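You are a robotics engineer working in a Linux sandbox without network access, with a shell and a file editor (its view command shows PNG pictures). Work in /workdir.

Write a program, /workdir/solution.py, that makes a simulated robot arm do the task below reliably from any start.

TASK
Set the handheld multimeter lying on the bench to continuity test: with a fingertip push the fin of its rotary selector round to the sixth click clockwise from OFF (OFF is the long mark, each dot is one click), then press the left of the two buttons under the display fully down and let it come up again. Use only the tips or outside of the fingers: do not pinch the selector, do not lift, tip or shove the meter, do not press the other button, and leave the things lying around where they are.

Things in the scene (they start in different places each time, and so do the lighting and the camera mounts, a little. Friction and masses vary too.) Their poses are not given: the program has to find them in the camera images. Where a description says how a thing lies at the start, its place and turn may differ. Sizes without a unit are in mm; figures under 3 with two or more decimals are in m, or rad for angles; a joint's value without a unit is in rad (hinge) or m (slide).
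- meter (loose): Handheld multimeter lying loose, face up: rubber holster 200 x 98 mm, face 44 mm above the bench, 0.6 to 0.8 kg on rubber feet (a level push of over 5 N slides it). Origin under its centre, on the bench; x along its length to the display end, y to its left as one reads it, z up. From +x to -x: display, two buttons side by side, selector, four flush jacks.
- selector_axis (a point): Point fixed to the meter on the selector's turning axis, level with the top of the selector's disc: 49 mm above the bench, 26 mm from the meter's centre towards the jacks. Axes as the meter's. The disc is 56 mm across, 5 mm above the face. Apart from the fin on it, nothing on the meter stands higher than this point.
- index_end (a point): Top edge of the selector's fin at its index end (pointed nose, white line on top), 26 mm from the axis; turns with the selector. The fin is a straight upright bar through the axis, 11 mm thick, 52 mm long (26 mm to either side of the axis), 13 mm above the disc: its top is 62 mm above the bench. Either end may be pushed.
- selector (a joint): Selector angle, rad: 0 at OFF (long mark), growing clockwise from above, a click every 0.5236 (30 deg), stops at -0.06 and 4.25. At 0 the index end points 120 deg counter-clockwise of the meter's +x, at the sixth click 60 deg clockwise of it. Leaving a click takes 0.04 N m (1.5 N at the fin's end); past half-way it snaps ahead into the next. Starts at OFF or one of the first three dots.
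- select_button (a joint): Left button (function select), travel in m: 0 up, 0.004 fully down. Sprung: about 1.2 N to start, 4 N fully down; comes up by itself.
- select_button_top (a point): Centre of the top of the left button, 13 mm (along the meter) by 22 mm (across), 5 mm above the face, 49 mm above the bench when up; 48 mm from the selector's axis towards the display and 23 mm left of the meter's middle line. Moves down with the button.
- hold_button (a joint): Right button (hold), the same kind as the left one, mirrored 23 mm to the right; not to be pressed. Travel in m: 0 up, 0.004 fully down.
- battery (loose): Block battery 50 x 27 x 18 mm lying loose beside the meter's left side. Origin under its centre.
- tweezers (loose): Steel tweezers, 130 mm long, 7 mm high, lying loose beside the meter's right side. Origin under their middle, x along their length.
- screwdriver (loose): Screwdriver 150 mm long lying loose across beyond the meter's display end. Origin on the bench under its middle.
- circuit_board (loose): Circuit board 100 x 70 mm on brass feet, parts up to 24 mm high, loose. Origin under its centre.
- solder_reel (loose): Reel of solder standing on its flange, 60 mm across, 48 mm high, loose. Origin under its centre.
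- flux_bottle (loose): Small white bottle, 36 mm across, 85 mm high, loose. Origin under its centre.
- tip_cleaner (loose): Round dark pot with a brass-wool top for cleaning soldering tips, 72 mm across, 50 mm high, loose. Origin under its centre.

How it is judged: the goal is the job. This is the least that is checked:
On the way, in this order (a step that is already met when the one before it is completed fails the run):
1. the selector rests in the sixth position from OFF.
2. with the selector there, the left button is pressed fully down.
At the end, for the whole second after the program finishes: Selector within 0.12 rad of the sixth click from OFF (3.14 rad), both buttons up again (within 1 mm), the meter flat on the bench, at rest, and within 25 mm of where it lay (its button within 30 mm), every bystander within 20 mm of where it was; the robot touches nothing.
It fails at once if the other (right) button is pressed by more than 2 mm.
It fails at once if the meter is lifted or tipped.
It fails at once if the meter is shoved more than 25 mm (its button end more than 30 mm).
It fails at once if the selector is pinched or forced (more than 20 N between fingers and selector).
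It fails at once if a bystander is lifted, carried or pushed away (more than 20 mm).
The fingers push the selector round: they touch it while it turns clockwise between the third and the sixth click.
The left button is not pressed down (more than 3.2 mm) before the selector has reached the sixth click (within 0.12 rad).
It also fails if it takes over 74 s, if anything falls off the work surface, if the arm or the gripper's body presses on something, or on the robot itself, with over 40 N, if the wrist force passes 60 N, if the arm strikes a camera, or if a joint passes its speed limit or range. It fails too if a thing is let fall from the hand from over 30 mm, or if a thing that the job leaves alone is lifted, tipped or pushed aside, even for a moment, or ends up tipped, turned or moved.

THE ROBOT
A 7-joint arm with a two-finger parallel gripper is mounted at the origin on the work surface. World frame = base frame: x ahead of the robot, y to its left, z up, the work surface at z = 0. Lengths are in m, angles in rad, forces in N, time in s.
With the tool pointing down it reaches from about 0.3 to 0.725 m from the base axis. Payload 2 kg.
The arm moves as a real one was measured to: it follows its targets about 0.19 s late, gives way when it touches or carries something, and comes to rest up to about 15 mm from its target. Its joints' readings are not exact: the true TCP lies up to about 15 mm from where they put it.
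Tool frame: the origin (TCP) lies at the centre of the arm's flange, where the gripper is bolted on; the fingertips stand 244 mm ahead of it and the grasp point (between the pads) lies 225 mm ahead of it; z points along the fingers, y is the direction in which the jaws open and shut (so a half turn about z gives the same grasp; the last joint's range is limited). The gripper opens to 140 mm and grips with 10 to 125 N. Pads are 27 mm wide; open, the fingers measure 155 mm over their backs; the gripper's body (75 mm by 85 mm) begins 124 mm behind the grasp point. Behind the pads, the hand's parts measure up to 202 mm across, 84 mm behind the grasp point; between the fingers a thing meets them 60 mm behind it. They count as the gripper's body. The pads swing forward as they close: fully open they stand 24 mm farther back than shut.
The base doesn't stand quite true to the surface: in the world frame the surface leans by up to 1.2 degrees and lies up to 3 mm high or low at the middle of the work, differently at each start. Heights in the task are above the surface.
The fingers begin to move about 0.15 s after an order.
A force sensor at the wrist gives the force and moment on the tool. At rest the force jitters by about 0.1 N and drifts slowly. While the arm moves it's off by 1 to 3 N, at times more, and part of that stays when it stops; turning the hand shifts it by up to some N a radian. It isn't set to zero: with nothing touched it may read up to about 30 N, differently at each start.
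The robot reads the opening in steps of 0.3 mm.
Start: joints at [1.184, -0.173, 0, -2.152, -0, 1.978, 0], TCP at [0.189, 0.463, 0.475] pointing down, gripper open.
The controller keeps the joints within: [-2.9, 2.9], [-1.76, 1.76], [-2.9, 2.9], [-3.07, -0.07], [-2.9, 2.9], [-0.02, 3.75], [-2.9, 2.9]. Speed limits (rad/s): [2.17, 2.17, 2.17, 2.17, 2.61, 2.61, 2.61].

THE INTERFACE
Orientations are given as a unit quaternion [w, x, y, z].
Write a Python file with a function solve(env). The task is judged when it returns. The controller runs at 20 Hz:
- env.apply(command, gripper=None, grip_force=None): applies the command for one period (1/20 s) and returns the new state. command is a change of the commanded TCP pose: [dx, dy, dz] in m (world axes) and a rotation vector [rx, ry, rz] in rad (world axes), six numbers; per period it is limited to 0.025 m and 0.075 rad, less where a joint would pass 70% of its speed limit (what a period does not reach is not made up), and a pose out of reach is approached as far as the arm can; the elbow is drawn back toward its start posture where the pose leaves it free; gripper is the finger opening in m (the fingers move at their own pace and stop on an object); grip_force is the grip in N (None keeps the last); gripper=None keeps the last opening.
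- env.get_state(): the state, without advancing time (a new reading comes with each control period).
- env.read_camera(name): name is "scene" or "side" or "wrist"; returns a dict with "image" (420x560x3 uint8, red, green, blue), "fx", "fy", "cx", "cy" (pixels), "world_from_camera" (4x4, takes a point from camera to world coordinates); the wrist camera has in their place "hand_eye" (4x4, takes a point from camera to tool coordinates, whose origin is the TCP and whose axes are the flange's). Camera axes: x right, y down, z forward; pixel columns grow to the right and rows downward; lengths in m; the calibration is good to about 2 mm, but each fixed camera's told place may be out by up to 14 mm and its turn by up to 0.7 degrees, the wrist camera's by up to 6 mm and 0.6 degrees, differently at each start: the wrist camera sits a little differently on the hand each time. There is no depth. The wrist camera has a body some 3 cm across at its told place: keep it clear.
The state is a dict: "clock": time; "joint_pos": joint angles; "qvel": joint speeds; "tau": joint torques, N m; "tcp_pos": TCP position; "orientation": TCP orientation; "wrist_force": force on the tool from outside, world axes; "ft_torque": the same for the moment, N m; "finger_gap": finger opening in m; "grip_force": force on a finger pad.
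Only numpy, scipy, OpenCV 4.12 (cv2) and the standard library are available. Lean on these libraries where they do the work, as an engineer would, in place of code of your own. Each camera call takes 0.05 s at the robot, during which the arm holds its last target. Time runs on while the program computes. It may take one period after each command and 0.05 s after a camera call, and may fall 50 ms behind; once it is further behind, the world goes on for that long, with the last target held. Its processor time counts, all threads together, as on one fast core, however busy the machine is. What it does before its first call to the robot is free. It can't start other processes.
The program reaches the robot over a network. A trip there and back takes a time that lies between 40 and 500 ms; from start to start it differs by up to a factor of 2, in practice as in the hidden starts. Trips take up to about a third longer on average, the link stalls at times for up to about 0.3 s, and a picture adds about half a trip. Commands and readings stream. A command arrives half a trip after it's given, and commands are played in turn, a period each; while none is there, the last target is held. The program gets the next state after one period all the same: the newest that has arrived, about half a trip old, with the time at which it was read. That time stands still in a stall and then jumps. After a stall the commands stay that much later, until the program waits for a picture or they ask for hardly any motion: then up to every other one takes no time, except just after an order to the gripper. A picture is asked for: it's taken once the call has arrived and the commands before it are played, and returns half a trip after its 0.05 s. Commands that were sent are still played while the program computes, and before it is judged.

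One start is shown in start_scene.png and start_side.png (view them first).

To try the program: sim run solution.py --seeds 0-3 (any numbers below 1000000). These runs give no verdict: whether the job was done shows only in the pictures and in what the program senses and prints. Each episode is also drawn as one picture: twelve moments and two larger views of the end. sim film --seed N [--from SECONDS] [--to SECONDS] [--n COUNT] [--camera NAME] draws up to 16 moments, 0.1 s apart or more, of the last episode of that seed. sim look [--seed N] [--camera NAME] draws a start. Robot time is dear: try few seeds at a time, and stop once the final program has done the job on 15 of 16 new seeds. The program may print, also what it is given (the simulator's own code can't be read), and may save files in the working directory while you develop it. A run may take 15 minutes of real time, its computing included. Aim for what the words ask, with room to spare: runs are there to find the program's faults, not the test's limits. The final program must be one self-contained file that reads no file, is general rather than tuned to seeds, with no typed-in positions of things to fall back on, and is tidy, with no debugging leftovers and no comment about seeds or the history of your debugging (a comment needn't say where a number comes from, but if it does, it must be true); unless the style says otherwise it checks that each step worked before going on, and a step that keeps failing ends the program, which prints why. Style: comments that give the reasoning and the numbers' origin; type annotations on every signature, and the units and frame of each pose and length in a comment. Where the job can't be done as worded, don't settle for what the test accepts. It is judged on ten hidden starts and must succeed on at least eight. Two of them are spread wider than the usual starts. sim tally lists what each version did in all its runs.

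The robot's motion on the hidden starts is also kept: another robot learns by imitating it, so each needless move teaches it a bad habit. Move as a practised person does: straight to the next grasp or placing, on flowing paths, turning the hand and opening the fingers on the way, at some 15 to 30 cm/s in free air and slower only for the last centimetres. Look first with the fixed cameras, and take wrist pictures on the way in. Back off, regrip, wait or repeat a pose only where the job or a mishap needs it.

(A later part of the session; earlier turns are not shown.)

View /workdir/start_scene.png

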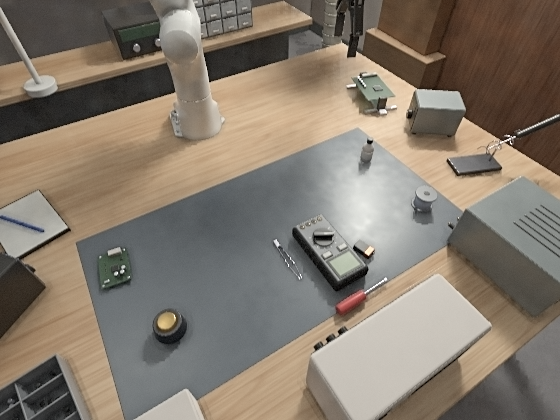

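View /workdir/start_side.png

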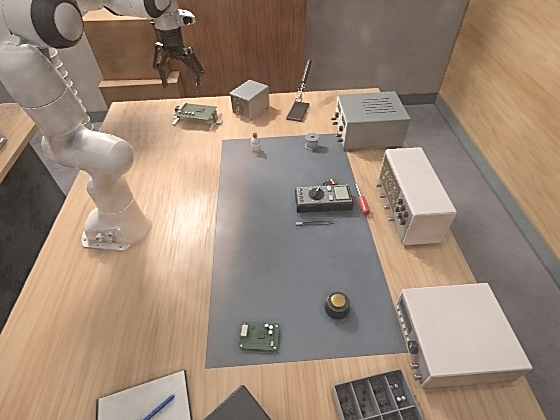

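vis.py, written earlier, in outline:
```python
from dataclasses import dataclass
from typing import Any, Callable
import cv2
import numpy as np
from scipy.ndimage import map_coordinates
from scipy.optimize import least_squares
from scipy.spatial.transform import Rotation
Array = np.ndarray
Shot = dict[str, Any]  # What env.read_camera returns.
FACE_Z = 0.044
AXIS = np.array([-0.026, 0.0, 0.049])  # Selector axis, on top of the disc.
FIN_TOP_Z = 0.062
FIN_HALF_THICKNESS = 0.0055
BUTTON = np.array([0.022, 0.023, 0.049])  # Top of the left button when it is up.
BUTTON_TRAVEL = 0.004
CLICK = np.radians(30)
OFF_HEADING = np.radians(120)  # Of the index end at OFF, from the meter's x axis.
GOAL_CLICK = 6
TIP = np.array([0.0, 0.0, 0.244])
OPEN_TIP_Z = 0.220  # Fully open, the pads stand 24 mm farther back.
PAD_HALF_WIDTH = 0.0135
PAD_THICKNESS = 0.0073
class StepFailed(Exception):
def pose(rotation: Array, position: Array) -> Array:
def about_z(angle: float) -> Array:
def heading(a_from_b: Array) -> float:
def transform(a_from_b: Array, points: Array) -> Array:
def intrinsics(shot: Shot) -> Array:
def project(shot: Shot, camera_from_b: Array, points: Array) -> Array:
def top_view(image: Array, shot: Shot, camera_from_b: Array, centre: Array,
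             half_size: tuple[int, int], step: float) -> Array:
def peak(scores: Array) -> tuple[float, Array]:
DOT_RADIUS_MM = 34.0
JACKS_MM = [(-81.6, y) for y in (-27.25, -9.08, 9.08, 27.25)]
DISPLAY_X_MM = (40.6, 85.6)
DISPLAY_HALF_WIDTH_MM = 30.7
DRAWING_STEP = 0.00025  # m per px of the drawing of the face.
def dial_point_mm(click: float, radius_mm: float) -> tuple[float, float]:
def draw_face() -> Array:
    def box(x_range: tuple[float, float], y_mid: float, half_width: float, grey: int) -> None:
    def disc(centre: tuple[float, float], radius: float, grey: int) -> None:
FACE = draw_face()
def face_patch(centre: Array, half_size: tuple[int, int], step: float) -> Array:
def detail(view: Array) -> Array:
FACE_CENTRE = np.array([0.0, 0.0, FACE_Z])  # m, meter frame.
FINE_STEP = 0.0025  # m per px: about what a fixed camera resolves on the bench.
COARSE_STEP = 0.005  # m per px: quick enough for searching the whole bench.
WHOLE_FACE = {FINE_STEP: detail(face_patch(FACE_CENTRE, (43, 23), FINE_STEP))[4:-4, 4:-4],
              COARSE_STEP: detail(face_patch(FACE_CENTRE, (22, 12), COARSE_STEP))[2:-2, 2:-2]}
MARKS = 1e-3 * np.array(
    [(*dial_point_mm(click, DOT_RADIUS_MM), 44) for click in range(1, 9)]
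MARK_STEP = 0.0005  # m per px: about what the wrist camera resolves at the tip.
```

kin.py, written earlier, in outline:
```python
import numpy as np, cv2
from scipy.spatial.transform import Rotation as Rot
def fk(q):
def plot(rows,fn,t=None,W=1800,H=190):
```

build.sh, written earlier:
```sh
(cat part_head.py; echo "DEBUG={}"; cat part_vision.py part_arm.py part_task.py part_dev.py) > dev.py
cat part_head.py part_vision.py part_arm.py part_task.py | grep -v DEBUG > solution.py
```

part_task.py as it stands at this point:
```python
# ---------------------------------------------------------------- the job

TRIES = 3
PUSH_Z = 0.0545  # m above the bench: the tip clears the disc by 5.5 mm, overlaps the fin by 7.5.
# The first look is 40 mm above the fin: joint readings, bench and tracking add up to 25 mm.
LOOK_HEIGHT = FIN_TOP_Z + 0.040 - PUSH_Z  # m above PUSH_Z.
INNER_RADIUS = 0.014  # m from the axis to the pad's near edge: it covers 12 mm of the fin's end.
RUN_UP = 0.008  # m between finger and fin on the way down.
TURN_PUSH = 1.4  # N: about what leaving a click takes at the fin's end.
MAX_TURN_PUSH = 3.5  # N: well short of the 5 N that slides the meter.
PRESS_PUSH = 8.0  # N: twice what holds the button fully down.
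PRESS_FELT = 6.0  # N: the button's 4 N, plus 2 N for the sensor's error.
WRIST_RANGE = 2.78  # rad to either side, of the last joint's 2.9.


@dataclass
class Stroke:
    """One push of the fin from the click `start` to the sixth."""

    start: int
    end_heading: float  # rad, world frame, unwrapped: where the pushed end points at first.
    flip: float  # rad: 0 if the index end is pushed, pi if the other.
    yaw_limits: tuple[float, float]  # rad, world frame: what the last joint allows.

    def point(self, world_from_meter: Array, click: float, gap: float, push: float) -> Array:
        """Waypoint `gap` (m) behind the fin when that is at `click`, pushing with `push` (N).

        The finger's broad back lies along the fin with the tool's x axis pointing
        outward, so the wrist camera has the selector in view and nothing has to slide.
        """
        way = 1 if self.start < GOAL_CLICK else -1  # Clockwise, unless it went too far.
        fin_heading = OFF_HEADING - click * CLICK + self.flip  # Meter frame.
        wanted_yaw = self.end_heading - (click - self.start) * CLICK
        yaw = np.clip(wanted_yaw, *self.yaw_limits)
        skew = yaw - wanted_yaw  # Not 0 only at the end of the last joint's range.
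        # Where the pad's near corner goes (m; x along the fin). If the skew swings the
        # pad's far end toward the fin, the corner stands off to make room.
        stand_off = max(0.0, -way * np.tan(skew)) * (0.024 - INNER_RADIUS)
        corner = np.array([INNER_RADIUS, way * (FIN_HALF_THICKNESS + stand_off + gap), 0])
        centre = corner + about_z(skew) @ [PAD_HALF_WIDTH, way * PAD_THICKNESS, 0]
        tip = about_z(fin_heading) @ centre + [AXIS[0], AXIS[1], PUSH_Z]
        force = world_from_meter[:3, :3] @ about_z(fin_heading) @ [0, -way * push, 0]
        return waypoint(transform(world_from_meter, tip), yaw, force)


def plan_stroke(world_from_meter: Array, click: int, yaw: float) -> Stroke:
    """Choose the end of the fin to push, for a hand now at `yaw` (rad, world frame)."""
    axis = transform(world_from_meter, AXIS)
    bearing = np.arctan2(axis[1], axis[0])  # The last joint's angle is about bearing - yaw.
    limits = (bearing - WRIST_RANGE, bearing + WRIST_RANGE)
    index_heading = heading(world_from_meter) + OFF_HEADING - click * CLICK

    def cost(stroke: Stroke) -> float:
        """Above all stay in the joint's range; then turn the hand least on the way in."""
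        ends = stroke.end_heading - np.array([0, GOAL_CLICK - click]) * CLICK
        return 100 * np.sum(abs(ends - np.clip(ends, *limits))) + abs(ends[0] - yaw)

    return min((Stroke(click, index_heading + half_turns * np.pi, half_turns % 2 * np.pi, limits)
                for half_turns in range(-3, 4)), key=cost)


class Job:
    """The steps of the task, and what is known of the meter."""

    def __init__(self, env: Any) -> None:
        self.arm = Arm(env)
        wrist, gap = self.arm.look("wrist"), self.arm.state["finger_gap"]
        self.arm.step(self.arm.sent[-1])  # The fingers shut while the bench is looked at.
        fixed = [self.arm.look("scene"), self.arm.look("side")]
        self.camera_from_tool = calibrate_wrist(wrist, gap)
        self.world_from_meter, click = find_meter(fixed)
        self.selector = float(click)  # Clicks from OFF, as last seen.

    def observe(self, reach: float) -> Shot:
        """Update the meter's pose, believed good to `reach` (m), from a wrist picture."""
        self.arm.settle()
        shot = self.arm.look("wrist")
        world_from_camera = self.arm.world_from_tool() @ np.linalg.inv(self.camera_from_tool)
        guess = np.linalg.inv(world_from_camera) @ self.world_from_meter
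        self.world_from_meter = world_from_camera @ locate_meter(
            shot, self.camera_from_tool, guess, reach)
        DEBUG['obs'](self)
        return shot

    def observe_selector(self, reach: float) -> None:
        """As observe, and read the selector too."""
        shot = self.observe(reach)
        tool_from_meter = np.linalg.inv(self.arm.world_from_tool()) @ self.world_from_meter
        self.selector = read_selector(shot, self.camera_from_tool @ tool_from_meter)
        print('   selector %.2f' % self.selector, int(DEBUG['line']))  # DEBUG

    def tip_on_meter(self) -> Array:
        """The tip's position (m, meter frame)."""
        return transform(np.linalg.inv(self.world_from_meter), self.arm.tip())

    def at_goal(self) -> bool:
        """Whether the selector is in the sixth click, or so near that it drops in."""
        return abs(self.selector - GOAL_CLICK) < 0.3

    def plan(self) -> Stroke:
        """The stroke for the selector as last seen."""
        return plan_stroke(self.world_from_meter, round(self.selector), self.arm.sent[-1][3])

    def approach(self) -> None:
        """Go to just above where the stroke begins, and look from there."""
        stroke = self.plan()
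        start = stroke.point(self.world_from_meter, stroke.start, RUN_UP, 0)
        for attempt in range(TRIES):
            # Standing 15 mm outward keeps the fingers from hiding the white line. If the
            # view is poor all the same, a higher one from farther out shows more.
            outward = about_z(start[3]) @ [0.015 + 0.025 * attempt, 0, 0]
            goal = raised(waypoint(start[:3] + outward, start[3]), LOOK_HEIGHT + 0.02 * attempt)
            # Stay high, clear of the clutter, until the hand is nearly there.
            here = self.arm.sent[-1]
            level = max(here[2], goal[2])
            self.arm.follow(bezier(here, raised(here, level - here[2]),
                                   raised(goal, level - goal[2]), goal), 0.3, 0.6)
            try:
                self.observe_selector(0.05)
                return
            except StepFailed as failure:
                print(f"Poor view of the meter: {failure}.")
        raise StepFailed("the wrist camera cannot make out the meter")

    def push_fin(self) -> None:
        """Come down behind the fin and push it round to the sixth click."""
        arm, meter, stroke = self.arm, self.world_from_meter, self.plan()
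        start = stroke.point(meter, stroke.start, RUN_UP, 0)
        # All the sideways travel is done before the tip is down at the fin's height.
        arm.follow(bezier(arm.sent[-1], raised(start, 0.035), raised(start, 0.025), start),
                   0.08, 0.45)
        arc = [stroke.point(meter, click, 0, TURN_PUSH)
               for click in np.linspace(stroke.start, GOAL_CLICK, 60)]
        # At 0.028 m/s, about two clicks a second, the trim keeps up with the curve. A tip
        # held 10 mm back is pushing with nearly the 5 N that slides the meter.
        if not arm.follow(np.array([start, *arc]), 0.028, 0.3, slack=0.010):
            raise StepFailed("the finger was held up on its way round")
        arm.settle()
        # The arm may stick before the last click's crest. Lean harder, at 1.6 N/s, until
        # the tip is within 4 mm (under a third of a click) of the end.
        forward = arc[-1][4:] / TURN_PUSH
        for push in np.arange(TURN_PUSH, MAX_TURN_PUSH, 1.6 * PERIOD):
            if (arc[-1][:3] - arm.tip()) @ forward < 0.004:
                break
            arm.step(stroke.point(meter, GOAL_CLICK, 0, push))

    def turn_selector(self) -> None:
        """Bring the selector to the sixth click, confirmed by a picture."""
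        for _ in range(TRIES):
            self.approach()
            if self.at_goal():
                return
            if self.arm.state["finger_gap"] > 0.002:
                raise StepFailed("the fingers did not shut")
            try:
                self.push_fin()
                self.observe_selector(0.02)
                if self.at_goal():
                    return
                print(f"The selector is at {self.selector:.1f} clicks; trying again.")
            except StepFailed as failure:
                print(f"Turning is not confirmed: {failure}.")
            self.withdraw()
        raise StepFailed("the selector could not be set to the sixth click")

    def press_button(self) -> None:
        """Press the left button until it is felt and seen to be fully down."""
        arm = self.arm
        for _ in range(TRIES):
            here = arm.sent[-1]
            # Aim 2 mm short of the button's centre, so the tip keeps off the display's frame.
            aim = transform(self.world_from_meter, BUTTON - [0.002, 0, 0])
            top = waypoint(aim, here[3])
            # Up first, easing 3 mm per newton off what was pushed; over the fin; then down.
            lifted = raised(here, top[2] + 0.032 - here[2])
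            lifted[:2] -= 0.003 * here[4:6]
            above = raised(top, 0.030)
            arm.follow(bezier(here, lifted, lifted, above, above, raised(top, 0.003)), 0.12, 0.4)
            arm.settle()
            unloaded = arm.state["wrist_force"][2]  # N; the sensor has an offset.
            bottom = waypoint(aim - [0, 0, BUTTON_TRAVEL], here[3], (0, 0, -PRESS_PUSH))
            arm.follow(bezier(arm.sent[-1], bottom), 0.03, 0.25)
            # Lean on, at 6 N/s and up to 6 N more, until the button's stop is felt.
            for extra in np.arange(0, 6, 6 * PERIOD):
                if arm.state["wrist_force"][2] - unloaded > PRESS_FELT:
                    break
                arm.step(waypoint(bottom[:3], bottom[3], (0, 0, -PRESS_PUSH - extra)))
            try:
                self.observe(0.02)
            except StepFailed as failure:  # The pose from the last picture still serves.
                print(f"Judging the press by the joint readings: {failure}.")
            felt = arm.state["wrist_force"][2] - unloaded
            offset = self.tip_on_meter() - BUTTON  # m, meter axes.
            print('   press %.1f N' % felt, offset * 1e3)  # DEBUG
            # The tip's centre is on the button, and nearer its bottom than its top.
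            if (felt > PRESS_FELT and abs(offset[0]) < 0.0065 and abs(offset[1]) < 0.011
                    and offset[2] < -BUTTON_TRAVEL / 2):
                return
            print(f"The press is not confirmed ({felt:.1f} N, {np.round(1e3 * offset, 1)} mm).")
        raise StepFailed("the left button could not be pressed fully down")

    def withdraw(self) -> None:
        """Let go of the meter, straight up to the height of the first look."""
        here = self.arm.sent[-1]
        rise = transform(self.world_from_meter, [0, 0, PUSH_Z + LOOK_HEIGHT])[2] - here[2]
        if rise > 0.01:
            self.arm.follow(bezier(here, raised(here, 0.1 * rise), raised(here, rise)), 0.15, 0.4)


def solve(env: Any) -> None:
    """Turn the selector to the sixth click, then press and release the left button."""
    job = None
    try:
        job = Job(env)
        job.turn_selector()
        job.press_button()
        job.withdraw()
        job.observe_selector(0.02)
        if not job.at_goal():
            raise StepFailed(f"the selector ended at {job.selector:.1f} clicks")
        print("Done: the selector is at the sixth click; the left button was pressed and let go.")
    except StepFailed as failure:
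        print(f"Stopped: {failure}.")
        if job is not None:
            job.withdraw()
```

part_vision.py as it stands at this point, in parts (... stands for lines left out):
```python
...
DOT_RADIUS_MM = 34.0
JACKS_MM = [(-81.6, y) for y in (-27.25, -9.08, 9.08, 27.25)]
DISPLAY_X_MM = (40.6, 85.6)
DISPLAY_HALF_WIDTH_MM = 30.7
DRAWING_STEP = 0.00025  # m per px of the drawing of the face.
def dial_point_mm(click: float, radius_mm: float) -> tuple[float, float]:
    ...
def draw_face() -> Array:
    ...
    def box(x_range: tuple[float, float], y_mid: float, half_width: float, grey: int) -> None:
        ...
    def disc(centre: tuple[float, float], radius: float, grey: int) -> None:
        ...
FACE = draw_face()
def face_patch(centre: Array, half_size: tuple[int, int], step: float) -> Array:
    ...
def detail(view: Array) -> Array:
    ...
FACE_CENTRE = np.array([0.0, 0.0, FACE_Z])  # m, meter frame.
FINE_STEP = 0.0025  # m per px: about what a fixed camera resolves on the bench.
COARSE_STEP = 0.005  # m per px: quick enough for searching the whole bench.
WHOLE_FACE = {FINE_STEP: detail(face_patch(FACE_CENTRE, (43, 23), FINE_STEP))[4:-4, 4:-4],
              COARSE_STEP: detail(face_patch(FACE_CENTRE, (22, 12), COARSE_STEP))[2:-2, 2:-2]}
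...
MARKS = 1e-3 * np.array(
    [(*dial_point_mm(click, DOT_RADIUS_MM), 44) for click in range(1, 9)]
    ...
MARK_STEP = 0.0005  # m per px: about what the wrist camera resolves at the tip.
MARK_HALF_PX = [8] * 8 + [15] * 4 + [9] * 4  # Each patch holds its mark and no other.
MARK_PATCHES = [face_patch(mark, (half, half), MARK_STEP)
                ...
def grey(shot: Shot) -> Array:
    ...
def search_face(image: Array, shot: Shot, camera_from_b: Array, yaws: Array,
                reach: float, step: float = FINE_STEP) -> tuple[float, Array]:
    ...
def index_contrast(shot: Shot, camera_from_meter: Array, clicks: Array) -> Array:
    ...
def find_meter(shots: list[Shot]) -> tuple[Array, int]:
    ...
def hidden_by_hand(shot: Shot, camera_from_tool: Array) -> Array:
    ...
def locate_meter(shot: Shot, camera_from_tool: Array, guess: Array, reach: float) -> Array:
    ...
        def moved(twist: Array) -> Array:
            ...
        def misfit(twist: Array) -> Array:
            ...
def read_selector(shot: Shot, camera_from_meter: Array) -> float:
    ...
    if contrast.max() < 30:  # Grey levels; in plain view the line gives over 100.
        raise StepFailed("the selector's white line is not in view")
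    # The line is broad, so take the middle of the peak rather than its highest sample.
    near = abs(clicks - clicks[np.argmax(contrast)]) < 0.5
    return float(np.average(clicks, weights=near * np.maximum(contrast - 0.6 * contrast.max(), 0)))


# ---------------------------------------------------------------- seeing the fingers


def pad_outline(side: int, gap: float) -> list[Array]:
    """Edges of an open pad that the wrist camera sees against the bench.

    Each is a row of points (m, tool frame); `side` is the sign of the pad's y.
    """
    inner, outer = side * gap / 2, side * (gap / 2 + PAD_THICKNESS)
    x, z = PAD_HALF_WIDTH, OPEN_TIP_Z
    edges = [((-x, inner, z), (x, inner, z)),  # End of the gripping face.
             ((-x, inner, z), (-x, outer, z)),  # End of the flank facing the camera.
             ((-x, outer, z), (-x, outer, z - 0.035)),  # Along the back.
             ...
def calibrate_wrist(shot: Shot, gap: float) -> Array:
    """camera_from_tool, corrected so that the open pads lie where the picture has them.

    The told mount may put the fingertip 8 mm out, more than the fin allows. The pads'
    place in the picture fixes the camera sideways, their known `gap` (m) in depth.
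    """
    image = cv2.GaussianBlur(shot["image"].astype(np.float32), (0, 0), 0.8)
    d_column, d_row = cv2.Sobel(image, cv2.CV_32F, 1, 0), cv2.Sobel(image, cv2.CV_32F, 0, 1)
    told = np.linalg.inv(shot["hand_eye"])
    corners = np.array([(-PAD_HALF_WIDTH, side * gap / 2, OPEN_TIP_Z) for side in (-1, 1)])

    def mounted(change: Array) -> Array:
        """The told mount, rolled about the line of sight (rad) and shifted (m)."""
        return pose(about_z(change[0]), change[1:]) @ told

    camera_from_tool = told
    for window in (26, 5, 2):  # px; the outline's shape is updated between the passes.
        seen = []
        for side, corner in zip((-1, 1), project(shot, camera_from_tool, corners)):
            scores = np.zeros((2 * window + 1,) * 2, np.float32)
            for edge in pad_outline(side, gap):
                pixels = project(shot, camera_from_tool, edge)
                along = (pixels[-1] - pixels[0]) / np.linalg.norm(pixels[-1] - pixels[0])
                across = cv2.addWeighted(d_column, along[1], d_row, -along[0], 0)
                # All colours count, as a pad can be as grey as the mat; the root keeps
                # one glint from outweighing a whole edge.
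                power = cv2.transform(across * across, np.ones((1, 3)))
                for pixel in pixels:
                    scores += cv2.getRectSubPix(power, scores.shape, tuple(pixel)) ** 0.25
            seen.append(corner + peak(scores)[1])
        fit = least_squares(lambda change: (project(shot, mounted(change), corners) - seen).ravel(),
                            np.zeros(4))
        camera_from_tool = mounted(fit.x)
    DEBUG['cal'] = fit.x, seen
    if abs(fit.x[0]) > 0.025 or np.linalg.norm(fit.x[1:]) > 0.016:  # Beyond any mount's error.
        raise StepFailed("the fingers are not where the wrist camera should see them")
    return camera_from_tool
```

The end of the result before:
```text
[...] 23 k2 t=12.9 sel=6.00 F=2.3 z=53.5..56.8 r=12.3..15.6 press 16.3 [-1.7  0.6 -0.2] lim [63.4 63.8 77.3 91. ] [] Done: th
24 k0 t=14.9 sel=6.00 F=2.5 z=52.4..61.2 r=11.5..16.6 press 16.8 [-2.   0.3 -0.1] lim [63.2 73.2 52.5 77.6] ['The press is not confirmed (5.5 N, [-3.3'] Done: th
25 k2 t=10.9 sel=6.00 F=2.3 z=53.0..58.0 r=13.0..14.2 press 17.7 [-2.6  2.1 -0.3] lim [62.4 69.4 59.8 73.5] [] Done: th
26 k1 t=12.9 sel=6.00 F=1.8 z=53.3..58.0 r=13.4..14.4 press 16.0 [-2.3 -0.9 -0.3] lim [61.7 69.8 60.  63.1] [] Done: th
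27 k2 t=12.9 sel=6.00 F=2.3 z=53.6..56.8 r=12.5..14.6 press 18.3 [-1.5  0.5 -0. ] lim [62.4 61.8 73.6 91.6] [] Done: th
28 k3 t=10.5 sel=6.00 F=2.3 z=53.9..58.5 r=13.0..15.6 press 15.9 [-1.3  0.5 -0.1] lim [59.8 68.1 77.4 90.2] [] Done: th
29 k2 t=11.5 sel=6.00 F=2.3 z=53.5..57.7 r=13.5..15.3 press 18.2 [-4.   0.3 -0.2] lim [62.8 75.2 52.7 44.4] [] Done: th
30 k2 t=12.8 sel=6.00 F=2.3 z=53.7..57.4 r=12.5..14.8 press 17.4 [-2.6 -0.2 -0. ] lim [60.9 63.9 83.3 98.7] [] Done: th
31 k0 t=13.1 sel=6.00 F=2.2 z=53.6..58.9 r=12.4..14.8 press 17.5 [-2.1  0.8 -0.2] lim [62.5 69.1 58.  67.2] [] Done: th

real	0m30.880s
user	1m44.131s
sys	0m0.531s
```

```bash
cd /workdir; cat > ed.py <<'E'
def edit(f,*pairs):
    s=open(f).read()
    for a,b in pairs:
        assert s.count(a)==1,(s.count(a),a)
        s=s.replace(a,b)
    open(f,'w').write(s)
E
python - <<'E'
from ed import edit
edit('part_task.py',
('PRESS_PUSH = 8.0  # N: twice what holds the button fully down.\n','PRESS_PUSH = 4.0  # N: what holds the button fully down.\n'),
('WRIST_RANGE = 2.78  # rad to either side, of the last joint\'s 2.9.\n','''WRIST_RANGE = 2.72  # rad to either side, of the last joint's 2.9.


def yaw_limits(place: Array) -> tuple[float, float]:
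    """Least and greatest yaw (rad) that the last joint allows over `place` (m, world frame)."""
    bearing = np.arctan2(place[1], place[0])  # The joint's angle is about bearing - yaw.
    return bearing - WRIST_RANGE, bearing + WRIST_RANGE
'''),
('''    axis = transform(world_from_meter, AXIS)
    bearing = np.arctan2(axis[1], axis[0])  # The last joint's angle is about bearing - yaw.
    limits = (bearing - WRIST_RANGE, bearing + WRIST_RANGE)
''','''    limits = yaw_limits(transform(world_from_meter, AXIS))
'''),
('    yaw_limits: tuple[float, float]  # rad, world frame: what the last joint allows.','    limits: tuple[float, float]  # rad, world frame: the yaws that the last joint allows.'),
('*self.yaw_limits','*self.limits'),
('''                   0.08, 0.45)
''','''                   0.08, 0.45)
        arm.settle()
'''),
('top = waypoint(aim, here[3])','top = waypoint(aim, np.clip(here[3], *yaw_limits(aim)))'),
('''here[3], (0, 0, -PRESS_PUSH))
            arm.follow(bezier(arm.sent[-1], bottom), 0.03, 0.25)
            # Lean on, at 6 N/s and up to 6 N more, until the button's stop is felt.
            for extra in np.arange(0, 6, 6 * PERIOD):
                if arm.state["wrist_force"][2] - unloaded > PRESS_FELT:''','''top[3], (0, 0, -PRESS_PUSH))
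            arm.follow(bezier(arm.sent[-1], bottom), 0.02, 0.15)
            # Lean on, at 8 N/s and up to 10 N more, until the stop is felt with 1 N to spare.
            for extra in np.arange(0, 10, 8 * PERIOD):
                if arm.state["wrist_force"][2] - unloaded > PRESS_FELT + 1:'''),
)
E
sh build.sh; OMP_NUM_THREADS=1 python toff.py 16; sim run dev.py --seeds 0
```

```text
0 k0 t=15.1 sel=6.00 F=2.9 z=53.0..58.2 r=11.6..14.5 press 9.0 [-1.8 -1.3 -0.3] lim [62.  79.  53.5 94.3] [] Done: th
1 k3 t=12.6 sel=6.00 F=2.4 z=53.6..59.3 r=12.9..14.2 press 9.6 [-1.2  0.1 -0.2] lim [62.  74.4 53.4 30.3] [] Done: th
2 k1 t=13.8 sel=6.00 F=2.4 z=53.6..56.6 r=12.8..14.5 press 10.6 [-2.3 -0.5 -0.1] lim [43.  63.8 76.9 95.9] [] Done: th
3 k3 t=10.7 sel=6.00 F=2.6 z=53.7..58.8 r=12.6..13.6 press 8.5 [-1.1 -0.1 -0.2] lim [62.1 76.9 49.7 29.4] [] Done: th
4 k3 t=14.4 sel=6.00 F=2.6 z=53.4..56.9 r=13.3..15.3 press 8.4 [-2.3 -0.7 -0.1] lim [59.9 74.4 54.  64.5] ['The press is not confirmed (4.5 N, [-1.7'] Done: th
5 k2 t=12.4 sel=6.00 F=2.6 z=53.8..56.4 r=14.0..15.5 press 8.3 [-2.  -1.4 -0.1] lim [62.5 75.7 54.  82. ] [] Done: th
6 k2 t=13.2 sel=6.00 F=2.3 z=53.7..59.1 r=12.2..13.8 press 8.7 [-3.8  0.1 -0.2] lim [62.7 69.5 58.4 45. ] [] Done: th
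7 k3 t=13.5 sel=6.00 F=2.4 z=53.6..58.6 r=13.1..14.9 press 8.1 [-2.3  0.5 -0.1] lim [60.9 72.4 51.6 38.3] ['The press is not confirmed (5.5 N, [-1.4'] Done: th
8 k2 t=14.3 sel=6.00 F=2.6 z=53.0..57.4 r=12.8..15.2 press 12.2 [-3.5 -1.7 -0.2] lim [62.1 74.1 55.9 71.3] [] Done: th
9 k2 t=13.1 sel=6.00 F=2.6 z=51.6..57.8 r=12.1..14.5 press 8.6 [-2.1 -1.1 -0.2] lim [63.3 79.1 52.1 71.5] [] Done: th
10 k2 t=14.6 sel=6.00 F=2.6 z=53.3..58.5 r=11.9..15.2 press 8.4 [-2.8 -0.7 -0.2] lim [61.5 76.3 51.1 59.6] ['The press is not confirmed (4.7 N, [-2.3'] Done: th
11 k2 t=12.1 sel=6.00 F=2.8 z=53.3..58.2 r=11.5..15.0 press 8.6 [-1.4 -1.1 -0. ] lim [62.8 69.  62.4 58.5] [] Done: th
12 k0 t=14.4 sel=6.00 F=3.3 z=53.0..58.8 r=10.1..18.8 press 7.9 [-2.8 -2.3 -0.1] lim [62.6 74.8 54.5 83.9] [] Done: th
13 k3 t=13.5 sel=6.00 F=2.4 z=53.8..57.0 r=14.0..15.5 press 7.9 [-1.3  0.6 -0. ] lim [62.4 74.5 54.3 76.1] ['The press is not confirmed (4.5 N, [-2. '] Done: th
14 k1 t=13.8 sel=6.00 F=2.5 z=52.9..58.1 r=11.0..14.5 press 8.7 [-2.1 -1.2 -0.1] lim [62.1 76.6 54.  83.4] [] Done: th
15 k0 t=14.6 sel=6.00 F=2.6 z=53.0..57.9 r=12.9..15.3 press 9.4 [-1.2 -1.1 -0.1] lim [62.3 76.  53.9 94.2] [] Done: th
seed 0: ran (16.89 s, 0.08 s of it while the program computed)
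  peaks (forces smoothed over 0.04 s; joint_speed as a share of its limit): {'wrist_N': 11.16, 'joint_speed': 0.56}
  printed:
    coarse [0.73, 0.73] [-12.  -18.6 175.2 -39.7] cal [-4.5  2.2  4.4 -3.7] trip 0.04
    t=4.2 axis [595.2 -54.9  50.3] yaw 83.8 tip [-13.1  60.9 102.8] match 0.82 n=15 e=0.25 q7 -2.62
       selector 1.97 168
    t=9.0 axis [595.  -54.4  49.3] yaw 83.6 tip [ -0.8 -18.8  54.6] match 0.66 n=12 e=0.15 q7 -0.54
       selector 6.07 154
    t=10.9 axis [595.4 -53.9  50.2] yaw 83.8 tip [20.6 23.9 49.5] match 0.50 n=10 e=0.14 q7 -0.46
       press 8.8 N [-1.4  0.9  0.5]
    The press is not confirmed (8.8 N, [-1.4  0.9  0.5] mm).
    t=12.8 axis [595.6 -53.8  50.1] yaw 83.8 tip [17.9 24.4 49.8] match 0.47 n=9 e=0.11 q7 -0.44
       press 8.0 N [-4.1  1.4  0.8]
    The press is not confirmed (8.0 N, [-4.1  1.4  0.8] mm).
    t=14.7 axis [595.5 -53.8  50.1] yaw 83.8 tip [21.8 22.6 49.7] match 0.50 n=11 e=0.14 q7 -0.44
       press 6.9 N [-0.2 -0.4  0.7]
    The press is not confirmed (6.9 N, [-0.2 -0.4  0.7] mm).
    Stopped: the left button could not be pressed fully down.
    data/r_2cf29.pkl
seed 0 drawn, picture: /workdir/pics/film_3_0.png
1 run
```

```bash
cd /workdir; cat > pl.py <<'E'
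import sys,pickle
from vis import *
from kin import plot
np.set_printoptions(precision=1,suppress=True,linewidth=200)
L=pickle.load(open(f'data/r_{sys.argv[1]}.pkl','rb'));log=L['log'];obs=L['obs']
def Ms(i):
    o=[m for k,m,_ in obs if k<=i] or [obs[0][1]];return np.linalg.inv(o[-1])
tip=np.array([transform(Ms(i),s['tcp_pos']+Rotation.from_quat(s['orientation'],scalar_first=True).apply(TIP)) for i,(c,s,w,tr) in enumerate(log)])*1e3
ref=np.array([transform(Ms(i),w[:3]) for i,(c,s,w,tr) in enumerate(log)])*1e3
F=np.array([s['wrist_force'] for c,s,w,tr in log]);t=np.array([s['clock'] for c,s,w,tr in log]);tr=np.array([x[3] for x in log])*1e3
k=obs[0][0];F=F-F[k];r=lambda p:np.hypot(p[k:,0]+26,p[k:,1])
plot([('x',[tip[k:,0],ref[k:,0]]),('y',[tip[k:,1],ref[k:,1]]),('r',[np.minimum(r(tip),40),np.minimum(r(ref),40)]),('z',[np.minimum(tip[k:,2],64),np.minimum(ref[k:,2],64)]),('F',list(F[k:].T)),('trim',list(tr[k:].T))],'t.png',t[k:])
if len(sys.argv)>2:
    j=obs[2][0]
    for i in range(j-28,j+6): print(round(t[i],2),tip[i],F[i],log[i][2][4:])
ims=[c['image'][...,::-1] for n,c,s,k in L['pics'][3:]]
ims=(ims+[ims[0]*0]*6)[:6];cv2.imwrite('t2.png',np.vstack([np.hstack(ims[:3]),np.hstack(ims[3:])]))
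E
python pl.py 2cf29 v
```

View /workdir/t.png

View /workdir/t2.png

View /workdir/pics/film_3_0.png

```text
9.44 [ -0.4 -18.6  57.5] [5.1 0.4 0.1] [ 0.  -0.1  0. ]
9.48 [ -0.3 -18.4  59.8] [ 5.5 -0.4 -0.3] [ 0.  -0.1  0. ]
9.54 [  0.7 -17.7  64.3] [ 6.1 -0.6 -1.3] [ 0. -0.  0.]
9.59 [  2.4 -17.4  68.5] [ 7.7 -0.9  1.4] [ 0. -0.  0.]
9.64 [  5.  -15.8  72.2] [ 7.9 -1.6  1.4] [ 0. -0.  0.]
9.69 [  8.2 -12.2  75. ] [ 6.8 -0.3  0.9] [ 0. -0.  0.]
9.74 [11.4 -7.  76.6] [6.1 0.1 0.9] [ 0. -0.  0.]
9.79 [14.5 -0.6 77.1] [4.9 1.  1.1] [ 0. -0.  0.]
9.84 [17.3  5.8 76.4] [5.1 1.2 1.9] [ 0. -0.  0.]
9.89 [19.5 11.  74.3] [3.5 0.6 1. ] [ 0. -0.  0.]
9.94 [20.9 14.9 70.6] [4.3 1.5 0.2] [ 0. -0.  0.]
9.99 [21.6 17.8 66. ] [ 4.2  1.9 -0.8] [ 0. -0.  0.]
10.03 [21.7 20.  62.1] [ 5.3  2.3 -1.5] [0. 0. 0.]
10.08 [21.5 22.1 57.9] [ 5.5  1.2 -0.5] [0. 0. 0.]
10.14 [20.9 23.5 54.2] [ 6.1  1.9 -0. ] [0. 0. 0.]
10.19 [21.1 23.5 52.8] [5.5 1.3 2.1] [0. 0. 0.]
10.23 [21.  23.5 52.6] [4.5 0.9 3.1] [ 0.  0. -0.]
10.28 [21.  23.5 52.6] [4.7 1.  2.8] [ 0.   0.  -0.3]
10.34 [21.  23.5 52.6] [4.7 0.8 2.8] [ 0.   0.  -0.9]
10.39 [21.  23.5 52.6] [4.8 1.  2.8] [ 0.   0.  -1.4]
10.44 [21.  23.5 52.5] [5.1 1.2 3.1] [ 0.  0. -2.]
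10.49 [21.  23.6 52.5] [5.3 0.8 2.9] [ 0.   0.  -2.6]
10.53 [21.  23.6 52.4] [5.4 1.1 3.2] [ 0.   0.  -3.1]
10.59 [21.  23.6 52.2] [5.7 1.2 3.6] [ 0.   0.  -3.7]
10.64 [21.  23.6 51.8] [5.8 0.5 3.7] [ 0.  0. -4.]
10.69 [21.  23.7 51.1] [6.2 1.  4.8] [ 0.  0. -4.]
10.74 [21.  23.6 50.8] [ 3.1  0.8 10.9] [ 0.  0. -4.]
10.79 [21.  23.6 50.8] [ 2.9  1.  10.4] [ 0.  0. -4.]
10.99 [20.6 23.9 49.5] [ 3.1  1.6 11.2] [ 0.  0. -4.]
11.04 [20.6 23.9 49.5] [ 3.2  1.4 11.1] [ 0.   0.  -3.9]
11.09 [20.6 23.9 49.5] [ 3.3  1.5 11.1] [ 0.   0.  -3.8]
11.14 [20.6 23.9 49.6] [ 3.   1.2 10.3] [ 0.   0.  -3.5]
11.19 [20.6 23.8 49.7] [3.4 1.4 7.9] [ 0.   0.  -3.1]
11.24 [20.6 23.8 49.7] [3.8 1.4 6.4] [ 0.   0.  -2.6]
```

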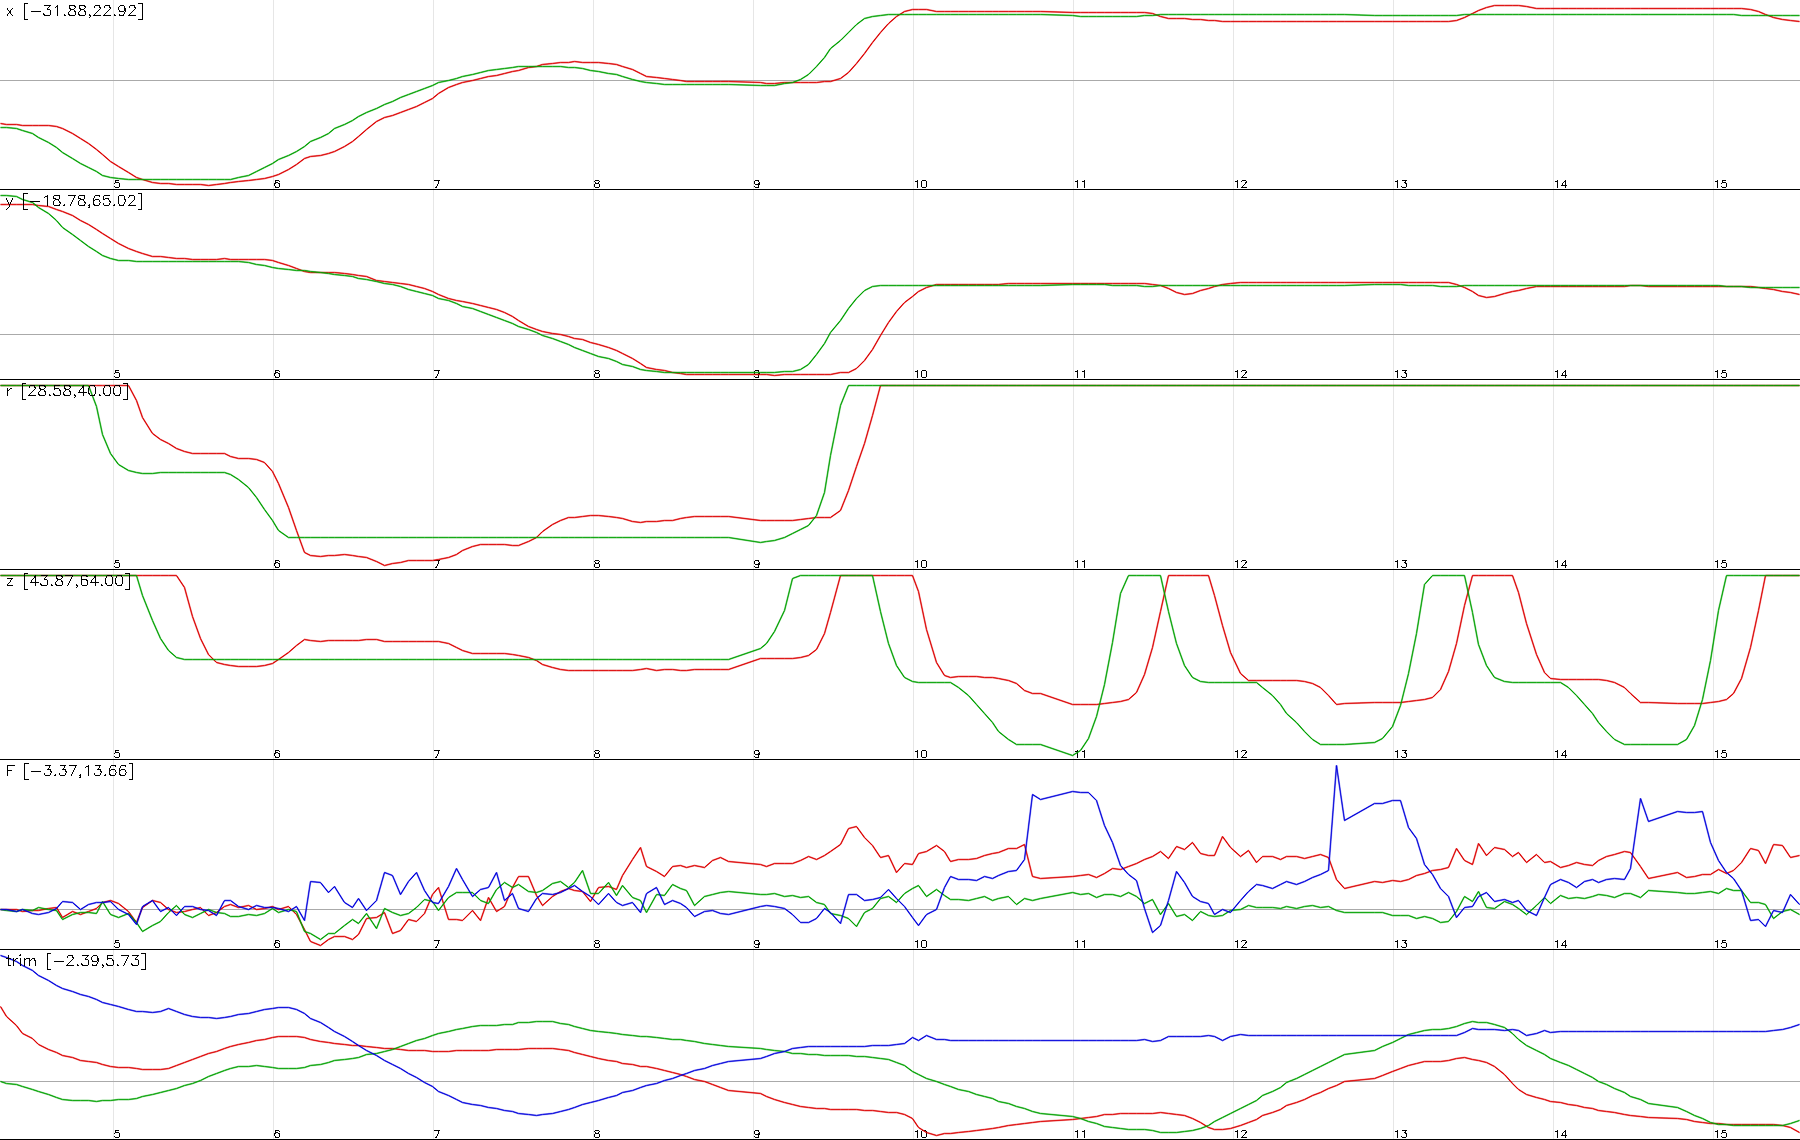

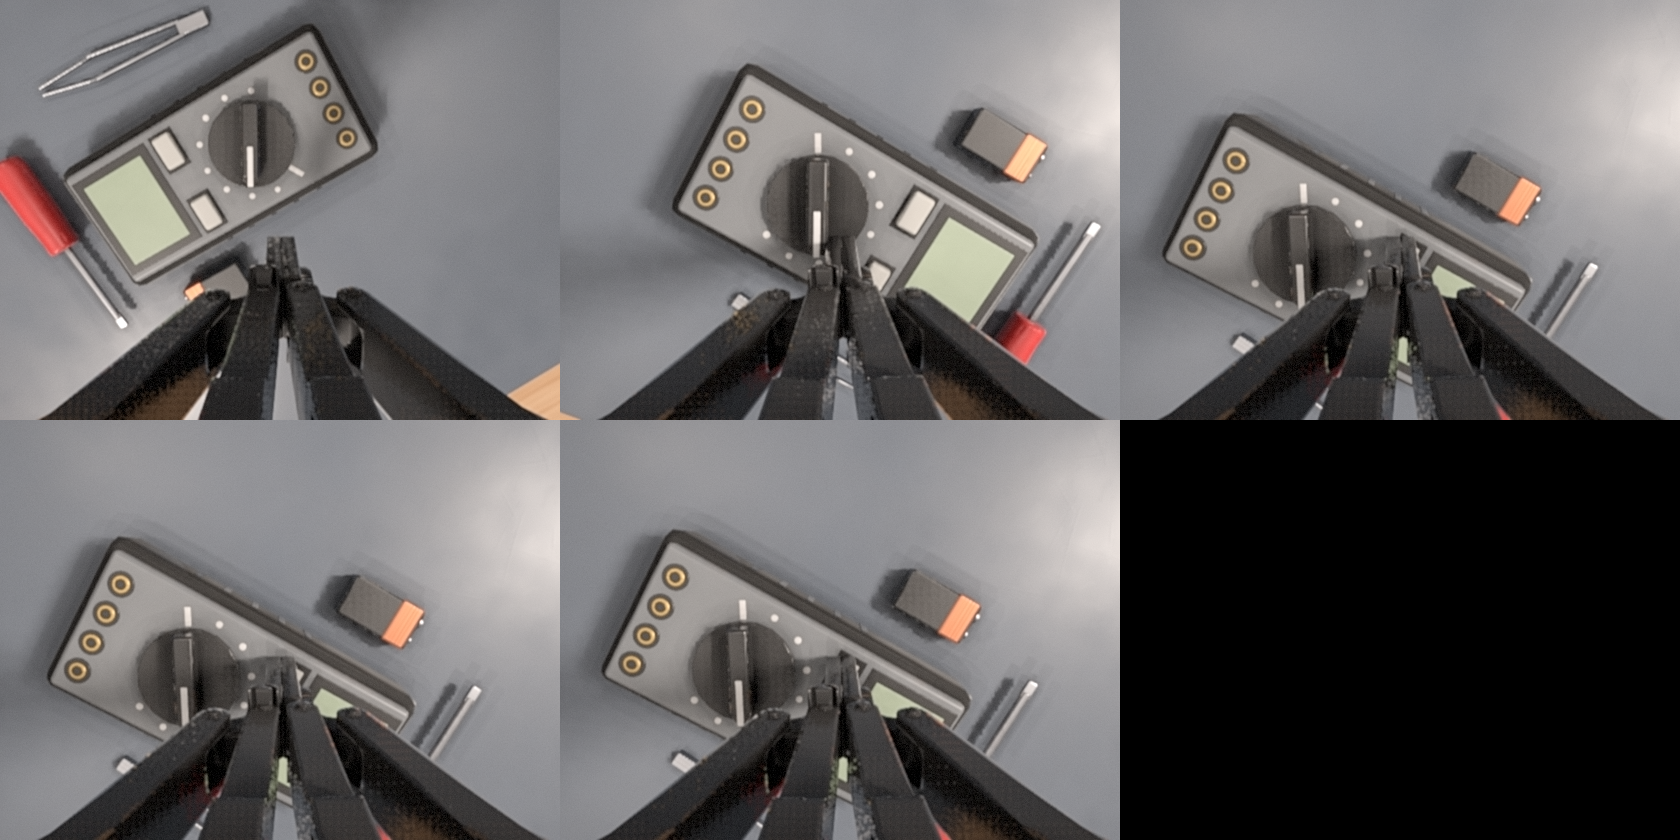

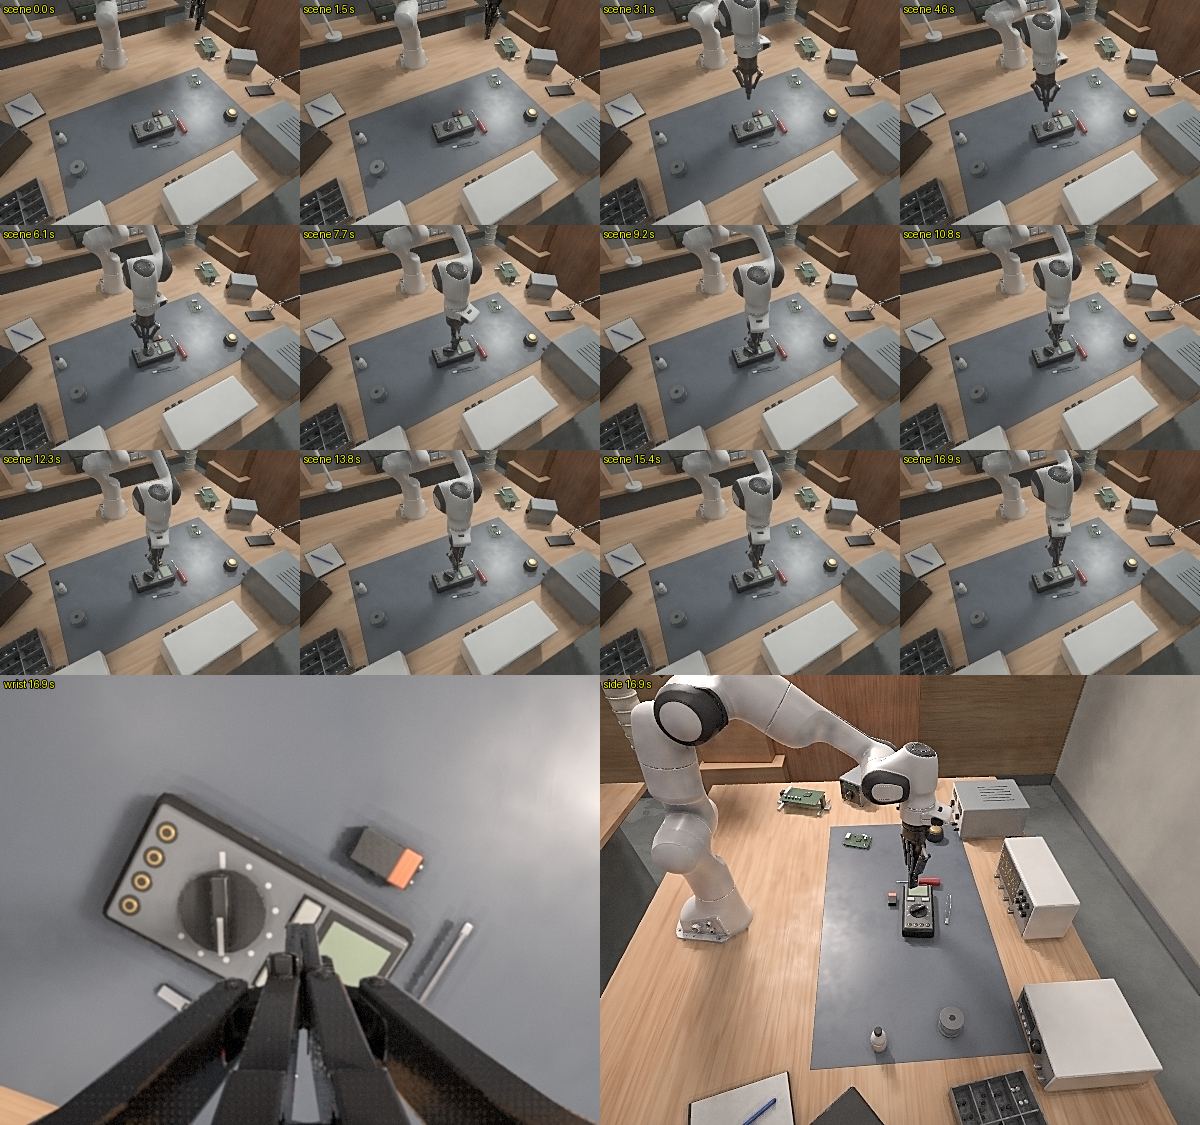

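```bash
cd /workdir; python - <<'E'
from ed import edit
edit('part_vision.py',
('''should see them")
    return camera_from_tool
''','''should see them")
    return pose(np.eye(3), [0, 0, TIP_DEPTH_CORRECTION]) @ camera_from_tool
'''),
('''seeing the fingers

''','''seeing the fingers

# The shut tip touches things this much farther from the camera (m) than the open pads
# suggest; measured against the known height of the button's stop.
TIP_DEPTH_CORRECTION = 0.0047

'''))
edit('part_task.py',
('''            # Lean on, at 8 N/s and up to 10 N more, until the stop is felt with 1 N to spare.
            for extra in np.arange(0, 10, 8 * PERIOD):
                if arm.state["wrist_force"][2] - unloaded > PRESS_FELT + 1:''','''            # Lean on at 10 N/s until the stop is felt with 1 N to spare: by at least 3 N,
            # so that the jolt of landing is not taken for it, and by at most 10 N.
            for extra in np.arange(0, 10, 10 * PERIOD):
                if extra > 3 and arm.state["wrist_force"][2] - unloaded > PRESS_FELT + 1:'''))
E
sh build.sh; sim run dev.py --seeds 1-4
```

```text
seed 1: ran (13.23 s, 0.11 s of it while the program computed)
  peaks (forces smoothed over 0.04 s; joint_speed as a share of its limit): {'wrist_N': 10.58, 'joint_speed': 0.35}
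  printed:
    coarse [0.66, 0.66] [-12.5 -27.   99.3 -11. ] cal [-0.4 -3.3  3.5 -3. ] trip 0.04
    t=3.8 axis [642.6 178.7  48.8] yaw -55.3 tip [-24.7  43.7 103.7] match 0.86 n=16 e=0.37 q7 0.13
       selector 2.00 165
    t=8.3 axis [641.5 180.7  49. ] yaw -55.3 tip [ -0.2 -19.   53.6] match 0.67 n=12 e=0.31 q7 2.15
       selector 6.05 154
    t=10.8 axis [641.  180.6  48.5] yaw -55.1 tip [19.2 21.7 44.7] match 0.46 n=9 e=0.22 q7 2.20
       press 8.7 N [-2.8 -1.3 -4.3]
    t=11.9 axis [641.5 179.   47.9] yaw -55.2 tip [ 24.8  34.2 108.3] match 0.54 n=10 e=0.18 q7 2.21
       selector 5.98 156
    Done: the selector is at the sixth click; the left button was pressed and let go.
    data/r_28336.pkl
seed 2: ran (14.65 s, 0.11 s of it while the program computed)
  peaks (forces smoothed over 0.04 s; joint_speed as a share of its limit): {'wrist_N': 7.85, 'joint_speed': 0.54}
  printed:
    coarse [0.56, 0.55] [175.4 -16.3  -5.6   9.6] cal [7.3 1.9 4.7 0.7] trip 0.04
    t=3.9 axis [630.4 126.4  55.5] yaw -151.8 tip [  4.8 -45.7  97.6] match 0.80 n=16 e=0.28 q7 -2.41
       selector 0.01 158
    t=9.7 axis [627.7 128.2  54.1] yaw -151.8 tip [-53.3  22.4  55.7] match 0.78 n=14 e=0.19 q7 0.64
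       selector 6.02 161
    t=12.2 axis [628.3 129.4  54.1] yaw -151.7 tip [23.6 21.6 44.4] match 0.68 n=12 e=1.02 q7 0.66
       press 7.9 N [ 1.6 -1.4 -4.6]
    t=13.3 axis [629.2 128.   53.3] yaw -151.8 tip [ 12.5  25.7 108.8] match 0.78 n=14 e=0.24 q7 0.67
       selector 6.00 170
    Done: the selector is at the sixth click; the left button was pressed and let go.
    data/r_d23c9.pkl
seed 3: ran (15.77 s, 0.11 s of it while the program computed)
  peaks (forces smoothed over 0.04 s; joint_speed as a share of its limit): {'wrist_N': 10.96, 'joint_speed': 0.34}
  printed:
    coarse [0.67, 0.67] [-17.7 -42.9 181.3 -26.5] cal [ 0.8  1.   1.3 -5.6] trip 0.04
    t=4.0 axis [608.2 -30.2  51.2] yaw 5.2 tip [-22.6  52.8 101.5] match 0.81 n=15 e=0.22 q7 -1.19
       selector 1.98 169
    t=8.6 axis [605.9 -28.4  50.2] yaw 5.1 tip [  1.3 -21.6  54.2] match 0.68 n=11 e=0.20 q7 0.80
       selector 6.06 167
    t=11.0 axis [606.4 -28.6  50.3] yaw 5.3 tip [15.4 22.4 45.5] match 0.49 n=8 e=0.15 q7 0.92
       press 9.6 N [-6.6 -0.6 -3.5]
    The press is not confirmed (9.6 N, [-6.6 -0.6 -3.5] mm).
    t=13.3 axis [605.9 -28.4  50.3] yaw 5.3 tip [24.8 22.5 45.1] match 0.51 n=9 e=0.16 q7 0.93
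       press 7.9 N [ 2.8 -0.5 -3.9]
    t=14.4 axis [606.9 -30.6  49.8] yaw 5.1 tip [ 15.   24.8 109.8] match 0.60 n=11 e=0.25 q7 0.94
       selector 6.01 124
    Done: the selector is at the sixth click; the left button was pressed and let go.
    data/r_ec82d.pkl
seed 4: ran (14.12 s, 0.12 s of it while the program computed)
  peaks (forces smoothed over 0.04 s; joint_speed as a share of its limit): {'wrist_N': 9.17, 'joint_speed': 0.37}
  printed:
    coarse [0.72, 0.72] [-47.  237.3 -43.4 -36.7] cal [-0.6  0.6 -1.1  1.7] trip 0.04
    t=4.2 axis [543.2 -34.1  54. ] yaw 73.2 tip [  0.1 -25.3  98.8] match 0.80 n=14 e=0.19 q7 0.20
       selector 1.00 162
    t=9.1 axis [543.6 -31.4  53.8] yaw 73.4 tip [-53.7  19.4  55.6] match 0.75 n=15 e=0.23 q7 2.65
       selector 6.02 161
    t=11.6 axis [544.2 -31.4  54.2] yaw 73.5 tip [19.6 25.  45.9] match 0.69 n=10 e=0.24 q7 2.71
       press 7.4 N [-2.4  2.  -3.1]
    t=12.8 axis [544.1 -33.2  53.4] yaw 73.4 tip [ 22.4  16.7 107.8] match 0.69 n=11 e=0.18 q7 2.71
       selector 6.00 155
    Done: the selector is at the sixth click; the left button was pressed and let go.
    data/r_6df2e.pkl
seed 1 drawn, picture: /workdir/pics/film_7_1.png
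seed 2 drawn, picture: /workdir/pics/film_7_2.png
seed 3 drawn, picture: /workdir/pics/film_7_3.png
seed 4 drawn, picture: /workdir/pics/film_7_4.png
4 run
```

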